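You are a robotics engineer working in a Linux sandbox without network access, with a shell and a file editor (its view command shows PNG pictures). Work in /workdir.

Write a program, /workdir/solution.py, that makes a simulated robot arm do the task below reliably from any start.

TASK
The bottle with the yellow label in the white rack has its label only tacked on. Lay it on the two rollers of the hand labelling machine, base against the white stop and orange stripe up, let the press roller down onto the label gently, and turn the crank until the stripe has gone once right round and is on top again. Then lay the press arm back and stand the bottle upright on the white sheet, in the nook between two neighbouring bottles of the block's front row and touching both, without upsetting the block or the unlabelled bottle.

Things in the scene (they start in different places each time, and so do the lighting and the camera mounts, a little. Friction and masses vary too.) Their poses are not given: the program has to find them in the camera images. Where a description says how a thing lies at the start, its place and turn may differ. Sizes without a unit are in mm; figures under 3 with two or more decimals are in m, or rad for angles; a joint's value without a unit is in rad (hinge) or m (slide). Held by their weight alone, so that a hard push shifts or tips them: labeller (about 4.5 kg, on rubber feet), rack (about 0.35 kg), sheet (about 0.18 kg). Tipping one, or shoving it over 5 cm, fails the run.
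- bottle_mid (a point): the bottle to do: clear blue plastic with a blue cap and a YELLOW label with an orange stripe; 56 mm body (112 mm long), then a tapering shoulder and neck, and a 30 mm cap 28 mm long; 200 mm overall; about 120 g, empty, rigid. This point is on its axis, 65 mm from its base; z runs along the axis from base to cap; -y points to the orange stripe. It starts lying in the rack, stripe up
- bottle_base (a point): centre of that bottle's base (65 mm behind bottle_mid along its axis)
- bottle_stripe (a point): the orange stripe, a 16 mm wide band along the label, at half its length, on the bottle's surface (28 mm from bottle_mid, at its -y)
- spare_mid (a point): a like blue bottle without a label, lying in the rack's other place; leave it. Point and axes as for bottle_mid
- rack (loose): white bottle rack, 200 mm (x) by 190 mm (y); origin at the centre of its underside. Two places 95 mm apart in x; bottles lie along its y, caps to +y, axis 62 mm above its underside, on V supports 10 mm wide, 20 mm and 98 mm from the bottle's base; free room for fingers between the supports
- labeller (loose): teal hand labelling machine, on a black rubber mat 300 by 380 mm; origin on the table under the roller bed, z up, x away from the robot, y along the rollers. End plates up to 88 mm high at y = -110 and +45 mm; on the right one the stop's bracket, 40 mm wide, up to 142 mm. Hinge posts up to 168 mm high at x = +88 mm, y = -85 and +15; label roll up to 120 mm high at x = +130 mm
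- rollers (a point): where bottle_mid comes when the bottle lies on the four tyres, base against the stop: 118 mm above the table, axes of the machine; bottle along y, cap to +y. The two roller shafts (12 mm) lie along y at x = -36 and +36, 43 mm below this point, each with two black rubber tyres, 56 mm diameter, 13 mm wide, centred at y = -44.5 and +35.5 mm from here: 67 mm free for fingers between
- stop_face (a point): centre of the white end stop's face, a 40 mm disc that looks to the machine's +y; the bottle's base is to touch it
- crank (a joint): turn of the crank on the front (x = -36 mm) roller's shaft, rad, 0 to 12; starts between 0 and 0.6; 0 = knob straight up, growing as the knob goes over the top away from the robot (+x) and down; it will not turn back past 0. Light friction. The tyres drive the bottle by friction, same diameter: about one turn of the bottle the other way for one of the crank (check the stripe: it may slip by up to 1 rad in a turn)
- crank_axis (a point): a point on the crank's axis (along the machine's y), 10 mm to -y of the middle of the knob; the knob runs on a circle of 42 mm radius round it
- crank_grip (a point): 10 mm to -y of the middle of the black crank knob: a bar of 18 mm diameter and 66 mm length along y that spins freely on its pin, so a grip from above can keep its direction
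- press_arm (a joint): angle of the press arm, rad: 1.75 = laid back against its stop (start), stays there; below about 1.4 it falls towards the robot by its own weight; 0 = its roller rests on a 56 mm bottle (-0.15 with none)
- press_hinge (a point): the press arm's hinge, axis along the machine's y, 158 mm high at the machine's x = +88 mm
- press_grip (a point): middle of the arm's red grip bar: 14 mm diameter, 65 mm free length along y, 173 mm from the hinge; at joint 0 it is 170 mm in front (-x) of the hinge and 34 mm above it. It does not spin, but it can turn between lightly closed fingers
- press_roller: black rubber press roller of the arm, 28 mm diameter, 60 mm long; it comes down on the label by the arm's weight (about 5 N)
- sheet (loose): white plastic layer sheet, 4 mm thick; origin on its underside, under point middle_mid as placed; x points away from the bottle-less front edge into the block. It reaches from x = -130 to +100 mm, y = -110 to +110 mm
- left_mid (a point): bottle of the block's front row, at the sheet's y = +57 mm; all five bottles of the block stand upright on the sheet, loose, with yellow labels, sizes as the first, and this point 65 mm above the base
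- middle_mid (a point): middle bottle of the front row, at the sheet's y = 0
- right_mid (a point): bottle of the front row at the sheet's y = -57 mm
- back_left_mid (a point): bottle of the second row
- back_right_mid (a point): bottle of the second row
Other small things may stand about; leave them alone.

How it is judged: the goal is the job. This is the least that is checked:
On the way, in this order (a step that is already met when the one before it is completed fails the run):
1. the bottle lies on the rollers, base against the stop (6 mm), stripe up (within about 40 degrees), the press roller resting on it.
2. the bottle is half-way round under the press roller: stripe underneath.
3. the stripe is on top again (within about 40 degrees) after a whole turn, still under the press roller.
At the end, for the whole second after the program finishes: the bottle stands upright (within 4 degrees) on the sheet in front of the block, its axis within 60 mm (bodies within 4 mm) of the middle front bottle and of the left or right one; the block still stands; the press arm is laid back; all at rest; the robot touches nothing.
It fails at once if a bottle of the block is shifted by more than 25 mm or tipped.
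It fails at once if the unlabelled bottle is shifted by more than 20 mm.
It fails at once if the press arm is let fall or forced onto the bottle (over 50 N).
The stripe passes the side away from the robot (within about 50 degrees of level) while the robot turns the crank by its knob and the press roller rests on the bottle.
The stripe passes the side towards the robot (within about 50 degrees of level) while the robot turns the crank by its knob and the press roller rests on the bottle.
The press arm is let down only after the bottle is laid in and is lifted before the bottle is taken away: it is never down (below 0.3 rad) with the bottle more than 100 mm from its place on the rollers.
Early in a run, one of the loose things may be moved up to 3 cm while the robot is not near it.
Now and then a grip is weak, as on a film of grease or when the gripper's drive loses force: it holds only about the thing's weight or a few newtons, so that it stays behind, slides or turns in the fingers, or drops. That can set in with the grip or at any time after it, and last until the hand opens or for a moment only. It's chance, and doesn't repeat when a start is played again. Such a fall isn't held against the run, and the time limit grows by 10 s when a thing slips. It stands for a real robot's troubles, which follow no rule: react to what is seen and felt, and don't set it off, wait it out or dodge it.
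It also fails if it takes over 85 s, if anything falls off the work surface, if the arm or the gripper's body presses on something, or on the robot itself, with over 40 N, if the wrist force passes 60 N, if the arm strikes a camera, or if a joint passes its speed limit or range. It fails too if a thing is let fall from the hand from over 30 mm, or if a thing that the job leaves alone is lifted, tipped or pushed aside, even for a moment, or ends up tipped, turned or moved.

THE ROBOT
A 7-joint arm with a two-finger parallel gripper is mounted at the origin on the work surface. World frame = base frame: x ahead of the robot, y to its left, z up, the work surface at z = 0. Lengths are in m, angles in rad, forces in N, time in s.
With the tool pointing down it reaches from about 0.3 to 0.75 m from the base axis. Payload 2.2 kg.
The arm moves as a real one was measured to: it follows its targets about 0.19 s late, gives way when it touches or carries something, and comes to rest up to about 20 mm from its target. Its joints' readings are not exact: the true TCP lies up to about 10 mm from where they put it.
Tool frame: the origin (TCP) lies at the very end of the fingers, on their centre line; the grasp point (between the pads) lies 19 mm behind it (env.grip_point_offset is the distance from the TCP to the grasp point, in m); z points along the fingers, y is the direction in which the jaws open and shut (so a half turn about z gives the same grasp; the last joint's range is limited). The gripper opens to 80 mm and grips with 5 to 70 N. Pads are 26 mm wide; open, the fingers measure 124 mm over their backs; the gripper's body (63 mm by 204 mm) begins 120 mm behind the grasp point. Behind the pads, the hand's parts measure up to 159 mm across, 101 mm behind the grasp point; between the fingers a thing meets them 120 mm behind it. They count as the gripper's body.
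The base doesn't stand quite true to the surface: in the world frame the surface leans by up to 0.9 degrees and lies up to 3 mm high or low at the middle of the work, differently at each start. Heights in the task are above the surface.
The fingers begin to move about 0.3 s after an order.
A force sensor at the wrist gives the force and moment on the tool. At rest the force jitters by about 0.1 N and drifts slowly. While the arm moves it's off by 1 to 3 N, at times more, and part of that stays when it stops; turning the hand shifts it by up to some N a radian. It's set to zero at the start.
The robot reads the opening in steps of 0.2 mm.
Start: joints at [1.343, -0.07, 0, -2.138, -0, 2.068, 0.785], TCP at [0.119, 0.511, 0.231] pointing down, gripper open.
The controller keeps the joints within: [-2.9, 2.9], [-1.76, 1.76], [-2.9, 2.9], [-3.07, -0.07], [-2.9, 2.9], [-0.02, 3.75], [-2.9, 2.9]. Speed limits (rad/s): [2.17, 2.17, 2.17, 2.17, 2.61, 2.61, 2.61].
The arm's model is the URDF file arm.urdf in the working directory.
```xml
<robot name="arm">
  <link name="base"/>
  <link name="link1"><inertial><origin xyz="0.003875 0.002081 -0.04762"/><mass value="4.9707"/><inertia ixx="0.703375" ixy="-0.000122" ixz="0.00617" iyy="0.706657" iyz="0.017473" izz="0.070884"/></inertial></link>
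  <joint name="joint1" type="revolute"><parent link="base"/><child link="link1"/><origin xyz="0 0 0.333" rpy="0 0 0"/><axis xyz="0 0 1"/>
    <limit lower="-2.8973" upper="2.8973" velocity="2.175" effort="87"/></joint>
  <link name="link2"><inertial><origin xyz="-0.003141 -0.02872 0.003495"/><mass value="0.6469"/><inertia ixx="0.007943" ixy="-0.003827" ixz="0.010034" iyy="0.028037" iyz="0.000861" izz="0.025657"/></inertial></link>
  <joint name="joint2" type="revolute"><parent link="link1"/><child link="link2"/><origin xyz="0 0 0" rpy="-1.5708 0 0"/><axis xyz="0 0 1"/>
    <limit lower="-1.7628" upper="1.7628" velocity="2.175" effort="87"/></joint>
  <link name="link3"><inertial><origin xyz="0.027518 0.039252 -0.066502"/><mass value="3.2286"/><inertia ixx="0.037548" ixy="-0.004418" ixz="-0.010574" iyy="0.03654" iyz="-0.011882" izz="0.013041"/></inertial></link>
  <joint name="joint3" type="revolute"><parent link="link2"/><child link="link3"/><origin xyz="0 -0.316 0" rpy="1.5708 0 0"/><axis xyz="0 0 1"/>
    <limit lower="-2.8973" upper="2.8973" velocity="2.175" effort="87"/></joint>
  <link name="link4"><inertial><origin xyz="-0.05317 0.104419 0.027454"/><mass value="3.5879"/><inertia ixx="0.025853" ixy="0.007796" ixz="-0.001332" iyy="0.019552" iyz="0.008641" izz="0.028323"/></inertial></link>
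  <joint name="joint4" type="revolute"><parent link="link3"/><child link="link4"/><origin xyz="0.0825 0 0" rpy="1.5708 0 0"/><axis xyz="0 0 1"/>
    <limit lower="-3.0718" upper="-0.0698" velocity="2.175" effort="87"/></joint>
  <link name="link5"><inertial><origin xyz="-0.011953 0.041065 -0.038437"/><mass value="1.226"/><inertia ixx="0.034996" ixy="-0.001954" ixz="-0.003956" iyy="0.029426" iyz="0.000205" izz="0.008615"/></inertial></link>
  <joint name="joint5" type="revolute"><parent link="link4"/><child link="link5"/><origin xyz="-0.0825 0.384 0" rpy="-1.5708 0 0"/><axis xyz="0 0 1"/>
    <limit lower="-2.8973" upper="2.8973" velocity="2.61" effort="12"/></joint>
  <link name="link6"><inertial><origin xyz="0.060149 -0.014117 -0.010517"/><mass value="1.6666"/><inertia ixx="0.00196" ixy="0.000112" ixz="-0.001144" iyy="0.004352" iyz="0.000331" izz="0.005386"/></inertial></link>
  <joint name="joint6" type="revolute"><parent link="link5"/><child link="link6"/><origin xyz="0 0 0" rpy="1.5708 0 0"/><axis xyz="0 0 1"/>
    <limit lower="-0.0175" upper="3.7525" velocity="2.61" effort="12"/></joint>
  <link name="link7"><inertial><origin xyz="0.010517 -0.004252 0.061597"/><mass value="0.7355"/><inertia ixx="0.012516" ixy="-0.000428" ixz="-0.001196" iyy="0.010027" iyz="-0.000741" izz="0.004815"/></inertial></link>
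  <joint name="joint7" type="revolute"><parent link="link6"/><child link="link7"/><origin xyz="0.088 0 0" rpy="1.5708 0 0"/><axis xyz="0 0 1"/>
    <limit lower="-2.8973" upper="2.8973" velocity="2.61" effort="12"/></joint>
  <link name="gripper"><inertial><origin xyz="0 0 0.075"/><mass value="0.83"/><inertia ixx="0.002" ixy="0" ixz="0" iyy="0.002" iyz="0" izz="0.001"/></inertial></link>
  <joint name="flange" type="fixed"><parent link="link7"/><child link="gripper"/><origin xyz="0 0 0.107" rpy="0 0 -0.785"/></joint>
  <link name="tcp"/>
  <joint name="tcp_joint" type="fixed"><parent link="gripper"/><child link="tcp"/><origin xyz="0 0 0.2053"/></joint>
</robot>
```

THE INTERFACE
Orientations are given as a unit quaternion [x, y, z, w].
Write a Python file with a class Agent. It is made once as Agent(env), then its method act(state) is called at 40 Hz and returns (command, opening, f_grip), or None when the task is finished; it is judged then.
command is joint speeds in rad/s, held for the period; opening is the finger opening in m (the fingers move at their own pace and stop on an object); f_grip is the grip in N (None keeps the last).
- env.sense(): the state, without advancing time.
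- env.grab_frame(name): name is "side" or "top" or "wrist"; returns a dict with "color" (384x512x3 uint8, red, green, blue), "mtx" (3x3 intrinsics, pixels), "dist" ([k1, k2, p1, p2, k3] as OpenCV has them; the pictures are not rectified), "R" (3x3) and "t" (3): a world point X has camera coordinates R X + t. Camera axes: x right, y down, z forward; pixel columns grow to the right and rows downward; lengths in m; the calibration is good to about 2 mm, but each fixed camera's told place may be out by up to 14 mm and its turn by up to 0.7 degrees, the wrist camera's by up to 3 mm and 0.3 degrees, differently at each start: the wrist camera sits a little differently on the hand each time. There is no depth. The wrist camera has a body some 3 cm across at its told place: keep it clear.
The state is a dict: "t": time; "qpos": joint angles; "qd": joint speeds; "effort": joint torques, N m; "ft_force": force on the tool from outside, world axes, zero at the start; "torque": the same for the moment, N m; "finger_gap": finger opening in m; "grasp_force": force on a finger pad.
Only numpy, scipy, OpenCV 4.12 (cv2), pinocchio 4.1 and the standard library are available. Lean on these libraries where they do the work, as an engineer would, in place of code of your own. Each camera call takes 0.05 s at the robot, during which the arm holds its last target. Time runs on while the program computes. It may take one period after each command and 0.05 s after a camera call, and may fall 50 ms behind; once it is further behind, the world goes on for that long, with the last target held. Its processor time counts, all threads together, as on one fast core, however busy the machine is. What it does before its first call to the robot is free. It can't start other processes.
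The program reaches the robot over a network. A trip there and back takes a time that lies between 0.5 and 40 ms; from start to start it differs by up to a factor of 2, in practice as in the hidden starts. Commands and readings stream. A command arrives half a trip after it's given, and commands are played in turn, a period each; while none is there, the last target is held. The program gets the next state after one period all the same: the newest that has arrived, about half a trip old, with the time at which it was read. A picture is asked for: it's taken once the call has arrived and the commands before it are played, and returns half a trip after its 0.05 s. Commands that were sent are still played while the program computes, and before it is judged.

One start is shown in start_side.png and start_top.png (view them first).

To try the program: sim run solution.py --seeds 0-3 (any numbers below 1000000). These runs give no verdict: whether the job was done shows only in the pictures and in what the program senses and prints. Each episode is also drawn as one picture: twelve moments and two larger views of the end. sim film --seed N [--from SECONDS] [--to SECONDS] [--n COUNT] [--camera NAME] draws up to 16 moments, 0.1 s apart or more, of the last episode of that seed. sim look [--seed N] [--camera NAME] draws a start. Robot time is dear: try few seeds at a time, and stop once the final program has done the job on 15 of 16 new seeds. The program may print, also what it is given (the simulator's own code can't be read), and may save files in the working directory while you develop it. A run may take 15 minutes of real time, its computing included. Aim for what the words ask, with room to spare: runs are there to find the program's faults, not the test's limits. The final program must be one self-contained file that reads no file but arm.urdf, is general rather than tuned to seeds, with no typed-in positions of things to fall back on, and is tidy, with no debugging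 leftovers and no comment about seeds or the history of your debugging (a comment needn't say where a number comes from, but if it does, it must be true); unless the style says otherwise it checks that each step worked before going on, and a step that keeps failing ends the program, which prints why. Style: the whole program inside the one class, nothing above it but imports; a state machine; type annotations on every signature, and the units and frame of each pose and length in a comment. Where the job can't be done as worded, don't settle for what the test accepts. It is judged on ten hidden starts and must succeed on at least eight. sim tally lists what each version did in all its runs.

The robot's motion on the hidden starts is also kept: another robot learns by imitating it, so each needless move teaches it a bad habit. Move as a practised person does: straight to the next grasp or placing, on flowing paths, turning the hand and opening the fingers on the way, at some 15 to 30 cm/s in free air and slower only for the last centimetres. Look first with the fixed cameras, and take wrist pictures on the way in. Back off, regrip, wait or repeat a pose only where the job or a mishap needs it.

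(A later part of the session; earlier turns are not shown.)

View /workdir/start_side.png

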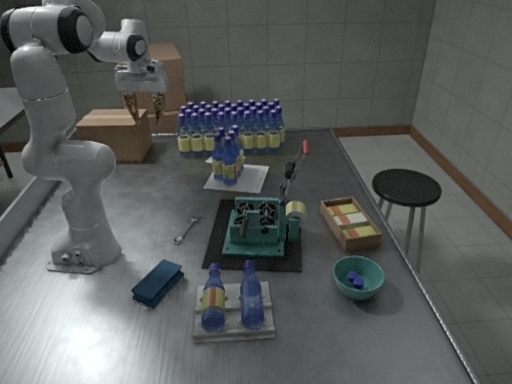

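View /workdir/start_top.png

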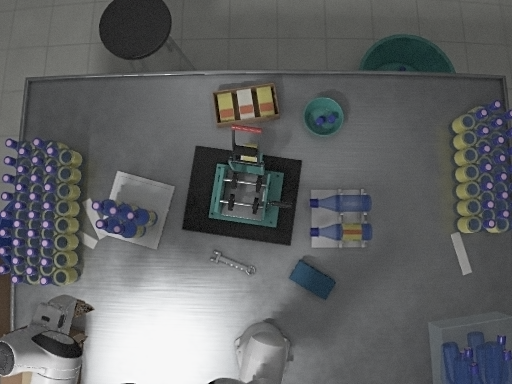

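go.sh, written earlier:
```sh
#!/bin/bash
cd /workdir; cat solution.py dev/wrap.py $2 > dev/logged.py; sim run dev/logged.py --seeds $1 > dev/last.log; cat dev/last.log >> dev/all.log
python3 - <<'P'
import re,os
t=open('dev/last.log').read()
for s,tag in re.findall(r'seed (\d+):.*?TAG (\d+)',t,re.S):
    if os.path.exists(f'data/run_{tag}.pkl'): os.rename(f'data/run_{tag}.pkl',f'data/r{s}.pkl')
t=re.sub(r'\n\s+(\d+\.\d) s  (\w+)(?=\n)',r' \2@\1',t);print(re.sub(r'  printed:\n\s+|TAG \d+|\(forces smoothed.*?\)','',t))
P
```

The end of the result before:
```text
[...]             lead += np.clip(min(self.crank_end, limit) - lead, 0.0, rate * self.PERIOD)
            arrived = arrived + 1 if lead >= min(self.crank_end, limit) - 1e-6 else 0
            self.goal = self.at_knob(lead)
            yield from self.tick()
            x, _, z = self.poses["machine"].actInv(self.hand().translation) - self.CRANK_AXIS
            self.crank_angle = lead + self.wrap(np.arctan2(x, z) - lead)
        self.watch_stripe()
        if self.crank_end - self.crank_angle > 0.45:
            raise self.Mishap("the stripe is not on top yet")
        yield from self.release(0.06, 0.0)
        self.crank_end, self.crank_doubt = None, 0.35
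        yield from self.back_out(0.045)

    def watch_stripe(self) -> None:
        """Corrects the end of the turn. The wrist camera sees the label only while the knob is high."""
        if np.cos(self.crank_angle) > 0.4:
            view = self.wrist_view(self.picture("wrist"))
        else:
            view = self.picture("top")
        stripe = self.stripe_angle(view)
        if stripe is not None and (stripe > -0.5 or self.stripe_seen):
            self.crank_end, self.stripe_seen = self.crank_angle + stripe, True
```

```bash
cd /workdir && sed -n 200,245p solution.py
```

```bash
cd /workdir && sed -n 515,860p solution.py
```

```bash
cd /workdir && sed -n 860,1261p solution.py
```

```bash
cd /workdir/dev && cat go.sh wrap.py an.py replay.py fake.py; cat u.py
```

```text
        return "load"

    def load(self) -> State:
        """Lays the bottle on the rollers, base against the stop."""
        def laid(y: float, z: float) -> pin.SE3:
            """The hand (world) with the bottle this far (m, machine frame) from its place. If the
            bottle has tipped in the fingers, the hand leans to level it as far as there is room."""
            excess = self.pivot() - np.clip(self.pivot(), -0.85, 0.8)
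            return (self.poses["machine"] * self.shift(*self.ROLLERS + [0, y, z]) * self.turn("y", -self.ROLL)
                    * self.turn("x", -excess) * self.gripped().inverse())

        yield from self.back_out(0.04)
        start = self.goal
        yield from self.move(lambda: self.arc(start, laid(0.012, 0.05), 0.28, 0.1), self.FAST,
                             look=["bottle", "machine"], at=[0.08, 0.6, 0.8, 1.0])
        self.confirm("machine")
        yield from self.move(lambda: [laid(0.007, 0.003)], self.SLOW, look=["bottle", "machine"], at=[0.5])
        yield from self.move(lambda: [laid(0.001, 0.002), laid(-0.002, 0.0)], self.CREEP)
        yield from self.leave_bottle(0.074, "machine", [0.002, 0.004, 0.002, 0.02, 0.1, 0.01])

        yield from self.back_out(0.045)
        self.confirm("bottle")
        local = self.poses["machine"].inverse() * self.poses["bottle"]
        if np.abs(local.translation - self.ROLLERS).max() > 0.0035 or local.rotation[1, 1] < np.cos(0.05):
            raise self.Mishap("the bottle does not lie on the rollers against the stop")
        if self.labelled:
            return "fetch"
        stripe = self.stripe_angle(self.wrist_view(self.view))
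        return "lower_press" if stripe is not None and abs(stripe) < 0.4 else "align"

    def lower_press(self) -> State:
        """Lets the press roller down until the label takes its weight."""
        yield from self.take_bar()
        yield from self.follow(lambda share: self.at_bar(self.PRESS_BACK * (1 - share) + 0.25 * share), self.BRISK)
        yield from self.follow(lambda share: self.at_bar(0.25 - 0.19 * share), 0.06)
        if not (yield from self.touch_down(lambda share: self.at_bar(0.06 - 0.17 * share), 2.5)):
            raise self.Mishap("the press roller was not felt to land")
        yield from self.release(0.05)
        self.press_angle = 0.0
        return "crank"

    def crank(self) -> State:
        """Turns the bottle once round under the press roller."""
        yield from self.turn_stripe_up(2 * np.pi)
        self.labelled = True
        return "raise_press"
```

```text
            view = self.wrist_view(self.picture("wrist"))
        else:
            view = self.picture("top")
        stripe = self.stripe_angle(view)
        if stripe is not None and (stripe > -0.5 or self.stripe_seen):
            self.crank_end, self.stripe_seen = self.crank_angle + stripe, True
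        elif not self.stripe_seen:
            self.crank_end = max(self.crank_end, self.crank_angle + 1.1)

    def resurvey(self) -> None:
        """With the arm at the crank: calibrates the top camera on the machine and finds the block anew."""
        view = self.picture("top")
        machine = self.best_fit(self.shapes["machine"], [self.poses["machine"]], view, 0.045, 0.008)
        if machine is not None:
            correction = self.poses["machine"] * machine.inverse()
            self.top_error = correction * self.top_error
            view = view._replace(camera=correction * view.camera)
        block = self.find_block(view)
        if block is None:
            block = self.poses["block"]
        self.assume("block", self.on_table(block), [0.012, 0.012, 0.001, 0.002, 0.002, 0.04], "machine")

    def carry_upright(self, end: Callable[[], pin.SE3]) -> Motion:
        """Lifts the bottle clear of the machine by its cap and swings it upright, to `end` (world)."""
        def route() -> list[pin.SE3]:
            half = np.r_[(start.translation[:2] + end().translation[:2]) / 2, 0.33]    # m, world
            return [self.raised(start, 0.1), pin.SE3(end().rotation, half), self.raised(end(), 0.07), end()]

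        hand = self.goal
        yield from self.move(lambda: [self.raised(hand, 0.06)], self.BRISK, look=["bottle"], at=[0.0])
        start = self.goal * self.gripped()
        yield from self.move(route, self.FAST, carry=True, look=["bottle", "block"], at=[0.06, 0.35, 0.8, 1.0])

    def take_bottle(self, width: float, force: float) -> Motion:
        """Grips the bottle (width in m). From now on its pose is given in the hand frame."""
        yield from self.close(width, force)
        pose = self.hand().inverse() * self.poses["bottle"]
        axis = pose.rotation[:, 1]
        centred = self.nudged(pose, np.r_[0, -pose.translation[1], 0, np.cross(axis, axis * [1, 0, 1])])
        self.held, self.origin = True, self.goal    # m, world: where the hand took it
        self.assume("bottle", centred, [0.003, 0.001, 0.003, 0.015, 0.025, 0.015])
        self.grip_pivot: float | None = self.pivot()

    def leave_bottle(self, opening: float, support: str, spread: Sequence[float]) -> Motion:
        """Lets go (opening in m) of the bottle, which settles on its support within `spread` (m, rad)."""
        yield from self.release(opening)
        pose = self.in_world("bottle")
        self.held = False
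        self.assume("bottle", pose, spread, support)

    def confirm(self, name: str) -> None:
        """Goes on only if the wrist camera has seen the thing on this approach."""
        if not self.seen[name] or name == "bottle":
            self.look([name])
        if not self.seen[name]:
            raise self.Mishap(f"the wrist camera does not find the {name}")

    # ------------------------------------------------------------------ poses

    @staticmethod
    def shift(x: float = 0.0, y: float = 0.0, z: float = 0.0) -> pin.SE3:
        return pin.SE3(np.eye(3), np.array([x, y, z], float))

    @staticmethod
    def turn(axis: str, angle: float) -> pin.SE3:
        return pin.SE3(pin.utils.rotate(axis, float(angle)), np.zeros(3))

    @staticmethod
    def wrap(angle: float) -> float:
        return (angle + np.pi) % (2 * np.pi) - np.pi

    @staticmethod
    def nudged(pose: pin.SE3, step: np.ndarray) -> pin.SE3:
        """The pose shifted (m) and turned about its own origin (rad), along its parent's axes."""
        return pin.SE3(pin.exp3(step[3:]) @ pose.rotation, pose.translation + step[:3])

    @staticmethod
    def step_between(start: pin.SE3, end: pin.SE3) -> np.ndarray:
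        """The inverse of `nudged`."""
        return np.r_[end.translation - start.translation, pin.log3(end.rotation @ start.rotation.T)]

    @staticmethod
    def lever(arm: np.ndarray) -> np.ndarray:
        """Maps a small rigid motion at one point to that at a point which lies `arm` (m) from it."""
        matrix = np.eye(6)
        matrix[:3, 3:] = -pin.skew(arm)
        return matrix

    def raised(self, pose: pin.SE3, height: float) -> pin.SE3:
        return self.shift(z=height) * pose

    def slant(self, point: Sequence[float], roll: float, lean: float = 0.0) -> pin.SE3:
        """The hand gripping, from above, a bar that runs along y through the point (m), with its
        camera on the +y side and its wrist rolled towards -x and leant towards +y (rad)."""
        down = pin.SE3(np.array([[0.0, 1, 0], [1, 0, 0], [0, 0, -1]]), np.zeros(3))
        return self.shift(*point) * self.turn("y", -roll) * self.turn("x", -lean) * down

    def twist(self, hand: pin.SE3) -> float:
        """How far (rad) a hand pose (world) turns the last joint from the middle of its range."""
        bearing = np.arctan2(hand.translation[1], hand.translation[0])
        return self.wrap(np.arctan2(hand.rotation[1, 1], hand.rotation[0, 1]) + np.pi / 4 - bearing)

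    def arc(self, start: pin.SE3, end: pin.SE3, height: float, drop: float = 0.17) -> list[pin.SE3]:
        """A route (world) that rises towards `height` (m), swings round the robot's base, and comes
        in along the fingers from `drop` (m) behind its end. A short way needs less of each."""
        span = min(1.0, np.linalg.norm((end.translation - start.translation)[:2]) / 0.2)
        first = self.raised(start, span * max(0.0, height - start.translation[2]))
        last = end * self.shift(z=-drop * span)
        middle = (first.translation + last.translation) / 2
        middle[:2] *= max(1.0, 0.5 * span / np.linalg.norm(middle[:2]))
        turned = self.turn("z", (self.twist(start) - self.twist(end)) / 2).rotation @ end.rotation
        return [first, pin.SE3(turned, middle), last, end]

    def level(self, bottle: pin.SE3) -> pin.SE3:
        """A lying bottle's pose (world), rolled about its axis until z is uppermost."""
        return bottle * self.turn("y", np.arctan2(bottle.rotation[2, 0], bottle.rotation[2, 2]))

    def gripped(self) -> pin.SE3:
        """The held bottle's pose (hand frame), rolled about its axis until x runs across the jaws."""
        bottle = self.poses["bottle"]
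        return bottle * self.turn("y", np.arctan2(-bottle.rotation[1, 2], bottle.rotation[1, 0]))

    def pivot(self) -> float:
        """The held bottle's angle (rad) about the jaws' axis: 0 across the fingers, growing cap down."""
        axis = self.poses["bottle"].rotation[:, 1]
        return np.arctan2(axis[2], axis[0])

    def near_origin(self) -> bool:
        """Whether the hand is still over the place where it took the bottle."""
        offset = self.hand().translation - self.origin.translation    # m, world
        return bool(np.linalg.norm(offset[:2]) < 0.04 and offset[2] < 0.13)

    def in_world(self, name: str) -> pin.SE3:
        return self.hand() * self.poses[name] if name == "bottle" and self.held else self.poses[name]

    def on_table(self, pose: pin.SE3) -> pin.SE3:
        """The pose (world) set flat on the surface that the machine stands on."""
        local = self.poses["machine"].inverse() * pose
        yaw = np.arctan2(local.rotation[1, 0], local.rotation[0, 0])
        return self.poses["machine"] * self.shift(*local.translation[:2]) * self.turn("z", yaw)

    def side(self) -> float:
        """+1 or -1: the side of the block, along its y, that is nearer the robot."""
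        return 1.0 if self.poses["block"].actInv(np.zeros(3))[1] > 0 else -1.0

    def neighbours(self) -> list[int]:
        """The two bottles of the front row that form the nook."""
        return [0, 1] if self.side() > 0 else [1, 2]

    def nook(self) -> np.ndarray:
        """Where a bottle touches both neighbours: m, block frame."""
        left, right = self.caps[self.neighbours()]
        across = (left - right) / 2
        half = np.linalg.norm(across)
        return right + across + np.array([-across[1], across[0]]) / half * np.sqrt(4 * self.RADIUS ** 2 - half ** 2)

    def upright(self, place: np.ndarray, height: float = 0.0, tilt: float = 0.0) -> pin.SE3:
        """The bottle (world) with its base at the place (m, block frame), `height` (m) above the sheet
        and tilted into the block (rad). It is turned for a hand that comes from the front, a little
        from the robot's side: any more, and a finger would meet a neighbour's cap."""
        return (self.poses["block"] * self.shift(*place, self.SHEET_TOP + height) * self.turn("y", tilt)
                * self.turn("z", -np.pi / 2 - 0.5 * self.side()) * self.turn("x", np.pi / 2) * self.shift(y=-self.BASE_Y))

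    def at_bar(self, angle: float) -> pin.SE3:
        """The hand (world) on the bar; deep, for the bar rolls outwards as it turns between the pads."""
        point = self.HINGE + self.turn("y", angle).rotation @ self.BAR_FROM_HINGE    # m, machine frame
        return self.poses["machine"] * self.slant(point, self.ROLL) * self.shift(z=0.005)

    def at_knob(self, angle: float) -> pin.SE3:
        """The hand (world) on the knob."""
        point = self.CRANK_AXIS + self.CRANK_RADIUS * np.array([np.sin(angle), 0.0, np.cos(angle)])    # m, machine frame
        return self.poses["machine"] * self.slant(point, 0.0, self.CRANK_LEAN)

    def hand(self) -> pin.SE3:
        """The hand now: m, world."""
        return self.forward(self.state["qpos"] + self.joint_error) * self.flange_to_hand

    def forward(self, joints: np.ndarray) -> pin.SE3:
        """The flange: m, world."""
        pin.forwardKinematics(self.model, self.data, joints)
        return pin.updateFramePlacement(self.model, self.data, self.flange).copy()

    def jacobian(self, joints: np.ndarray) -> np.ndarray:
        """Of the flange, world axes."""
        return pin.computeFrameJacobian(self.model, self.data, joints, self.flange, pin.LOCAL_WORLD_ALIGNED)

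    # ------------------------------------------------------------------ motion

    def start(self) -> None:
        """Takes over the arm where it rests."""
        joints, told = self.state["qpos"].copy(), self.env.grab_frame("wrist")
        self.goal = self.hand()                # m, world: where the hand is being led
        self.hand_to_camera = self.goal.inverse() * pin.SE3(told["R"], told["t"]).inverse()    # m, as told
        self.target = joints.copy()            # rad, the arm controller's own target
        self.solutions = deque([joints] * len(self.SMOOTHING), maxlen=len(self.SMOOTHING))    # rad
        self.references = deque([(self.state["t"], joints)] * 16, maxlen=16)    # s, rad: smoothed
        self.push = np.zeros(7)                # N m, against friction
        self.trim = np.zeros(7)                # N m, integral of the tracking error
        self.weight = 0.0                      # N, carried
        self.lag = 0.0                         # m, of the flange behind its reference

    def solve(self, hand: pin.SE3, reading: np.ndarray) -> np.ndarray:
        """Joint readings (rad), from nearby ones, that put the hand at the pose (world)."""
        joints, goal = reading + self.joint_error, hand * self.flange_to_hand.inverse()
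        low, high = self.model.lowerPositionLimit + 0.1, self.model.upperPositionLimit - 0.1
        high[3] = -0.6                                   # rad: the elbow stays bent
        posture = np.diag([0, 0, 1.0, 0, 0.15, 0, 0])    # cost of twisting upper arm and forearm
        for _ in range(2):
            jacobian = self.jacobian(joints)
            system = np.block([[posture + 0.2 * np.eye(7), jacobian.T], [jacobian, -2e-5 * np.eye(6)]])
            step = np.linalg.solve(system, np.r_[-posture @ joints, self.step_between(self.forward(joints), goal)])[:7]
            joints = np.clip(joints + step / max(1.0, np.abs(step).max() / 0.2), low, high)
        return joints - self.joint_error

    def servo(self) -> np.ndarray:
        """Joint speeds (rad/s) that lead the soft arm along the smoothed goal. The controller's
        target is set off by the torques that damping, inertia, friction and weight call for."""
        self.solutions.append(self.solve(self.goal, self.solutions[-1]))
        reference = self.SMOOTHING @ np.array(self.solutions)
        last, before = self.references[-1][1], self.references[-2][1]
        speed = (reference - last) / self.PERIOD
        acceleration = (reference - 2 * last + before) / self.PERIOD ** 2
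        self.references.append((self.state["t"], reference))

        times, past = map(np.array, zip(*self.references))
        due = np.array([np.interp(self.state["t"] - self.DELAY, times, joint) for joint in past.T])
        jacobian = self.jacobian(reference)
        error = due - self.state["qpos"]
        self.lag = np.linalg.norm(jacobian[:3] @ error)
        if self.yielding:
            error = np.zeros(7)
        stiffness = self.JOINT_STIFFNESS + jacobian.T @ self.FLANGE_STIFFNESS @ jacobian
        damping = self.JOINT_DAMPING + jacobian.T @ self.FLANGE_DAMPING @ jacobian
        paused = np.diff(times).max() > 2 * self.PERIOD    # for a picture, while the arm coasted on
        gain = 2.5 / (1 + (np.abs(speed).max() / (0.1 if paused else 0.6)) ** 2)
        self.trim = np.clip(self.trim + gain * self.PERIOD * stiffness @ error, -2 * self.FRICTION, 2 * self.FRICTION)
        self.push += 0.5 * (0.85 * self.FRICTION * np.tanh((speed + 2.0 * error) / 0.015) - self.push)
        self.weight += 0.1 * (self.EXTRA_WEIGHT + self.held * self.BOTTLE_WEIGHT - self.weight)
        torque = (damping @ speed + pin.crba(self.model, self.data, reference) @ acceleration
                  + self.push + self.trim + jacobian[2] * self.weight)

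        target = np.clip(reference + np.linalg.solve(stiffness, torque),
                         self.model.lowerPositionLimit + 0.02, self.model.upperPositionLimit - 0.02)
        limit = 0.8 * self.model.velocityLimit
        command = np.clip((target - self.target) / self.PERIOD, -limit, limit)
        self.target = self.target + command * self.PERIOD
        return command

    def tick(self) -> Motion:
        """Lets one period pass, and notices a lost grip or a collision."""
        yield
        if self.grasped_gap is not None and self.state["finger_gap"] < self.grasped_gap - 0.005:
            raise self.Mishap("it slipped from the fingers")
        jolt = np.linalg.norm(self.force() - self.forces[0])    # N
        if self.state["t"] > self.guard_from and (self.lag > 0.035 or jolt > 20.0):
            raise self.Mishap("the hand ran into something")

    def force(self) -> np.ndarray:
        """The wrist force of the last tenth of a second: N, world, with the sensor's offset."""
        return np.mean(list(self.forces)[-4:], axis=0)

    def wait(self, seconds: float) -> Motion:
        for _ in range(round(seconds / self.PERIOD)):
            yield from self.tick()

    def follow(self, path: Callable[[float], pin.SE3], speed: float, look: Sequence[str] = (),
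               at: Sequence[float] = ()) -> Motion:
        """Leads the hand along path(0..1) (world) at the speed (m/s), looking for the named things
        with the wrist camera at the given shares of the way."""
        due, share, looked = list(at), 0.0, -np.inf
        while True:
            if due and share >= due[0]:
                due = [later for later in due if later > share]
                if self.state["t"] > looked + 0.2:
                    self.look(look)
                    looked = self.state["t"]
            if share >= 1.0:
                return
            step = self.step_between(path(share), path(share + 0.001))
            seconds = max(np.linalg.norm(step[:3]) / speed, np.linalg.norm(step[3:]) / self.TURN_RATE, 2e-4)
            share = min(1.0, share + 0.001 * self.PERIOD / seconds)
            self.goal = path(share)
            yield from self.tick()

    def move(self, route: Callable[[], list[pin.SE3]], speed: float, carry: bool = False, **options: Any) -> Motion:
        """Follows the Bezier curve from the present goal over the route's poses (world). The route
        is read afresh each period, so it follows the pictures. With `carry` it is the held bottle's."""
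        def path(share: float) -> pin.SE3:
            grip = self.gripped() if carry else pin.SE3.Identity()
            poses = [start * grip, *route()]
            while len(poses) > 1:
                poses = [self.nudged(a, share * self.step_between(a, b)) for a, b in itertools.pairwise(poses)]
            return poses[0] * grip.inverse()

        start = self.goal
        yield from self.follow(path, speed, **options)

    def back_out(self, distance: float) -> Motion:
        """Withdraws the hand along its fingers (m)."""
        end = self.goal * self.shift(z=-distance)
        yield from self.move(lambda: [end], self.BRISK)

    def touch_down(self, path: Callable[[float], pin.SE3], force: float) -> Generator[None, None, bool]:
        """Creeps along the path (world) until the upward force has grown by `force` (N); says if it did."""
        free = np.mean(self.forces, axis=0)[2]
        for _ in itertools.chain(self.follow(path, self.CREEP), self.wait(0.4)):
            if self.force()[2] > free + force:
                self.goal = self.hand()
                return True
            yield
        return False

    def close(self, width: float, force: float, meanwhile: Callable[[], None] | None = None) -> Motion:
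        """Grips a thing of this width (m). The order is timed to take effect as the hand arrives."""
        yield from self.wait(0.25)
        self.opening, self.grip = 0.0, force
        yield from self.wait(0.3)
        if meanwhile is not None:
            meanwhile()
        gaps: deque[float] = deque(maxlen=3)
        for _ in range(round(1.3 / self.PERIOD)):
            yield from self.tick()
            gaps.append(self.state["finger_gap"])
            if gaps[-1] < width + 0.002 and len(gaps) == 3 and gaps[0] - gaps[-1] < 0.0005:
                break
        if not width - 0.007 < gaps[-1] < width + 0.003:    # the pads give by a few mm
            self.opening = min(0.08, width + 0.03)
            yield from self.wait(0.5)
            raise self.Mishap(f"the fingers closed to {gaps[-1] * 1000:.0f} mm on a thing of {width * 1000:.0f}")
        self.grasped_gap = gaps[-1]

    def release(self, opening: float, after: float = 0.3) -> Motion:
        """Lets go (opening in m). The order is timed (s) to take effect as the hand comes to rest."""
        yield from self.wait(after)
        self.grasped_gap, self.opening = None, min(opening, 0.08)
        free = self.state["finger_gap"] + 0.006
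        for _ in range(round(1.0 / self.PERIOD)):
            yield from self.tick()
            if self.state["finger_gap"] > free:
                self.yielding = False
                return
        raise self.Mishap("the fingers do not open")

    # ------------------------------------------------------------------ where things are

    def assume(self, name: str, pose: pin.SE3, spread: Sequence[float], support: str | None = None) -> None:
```

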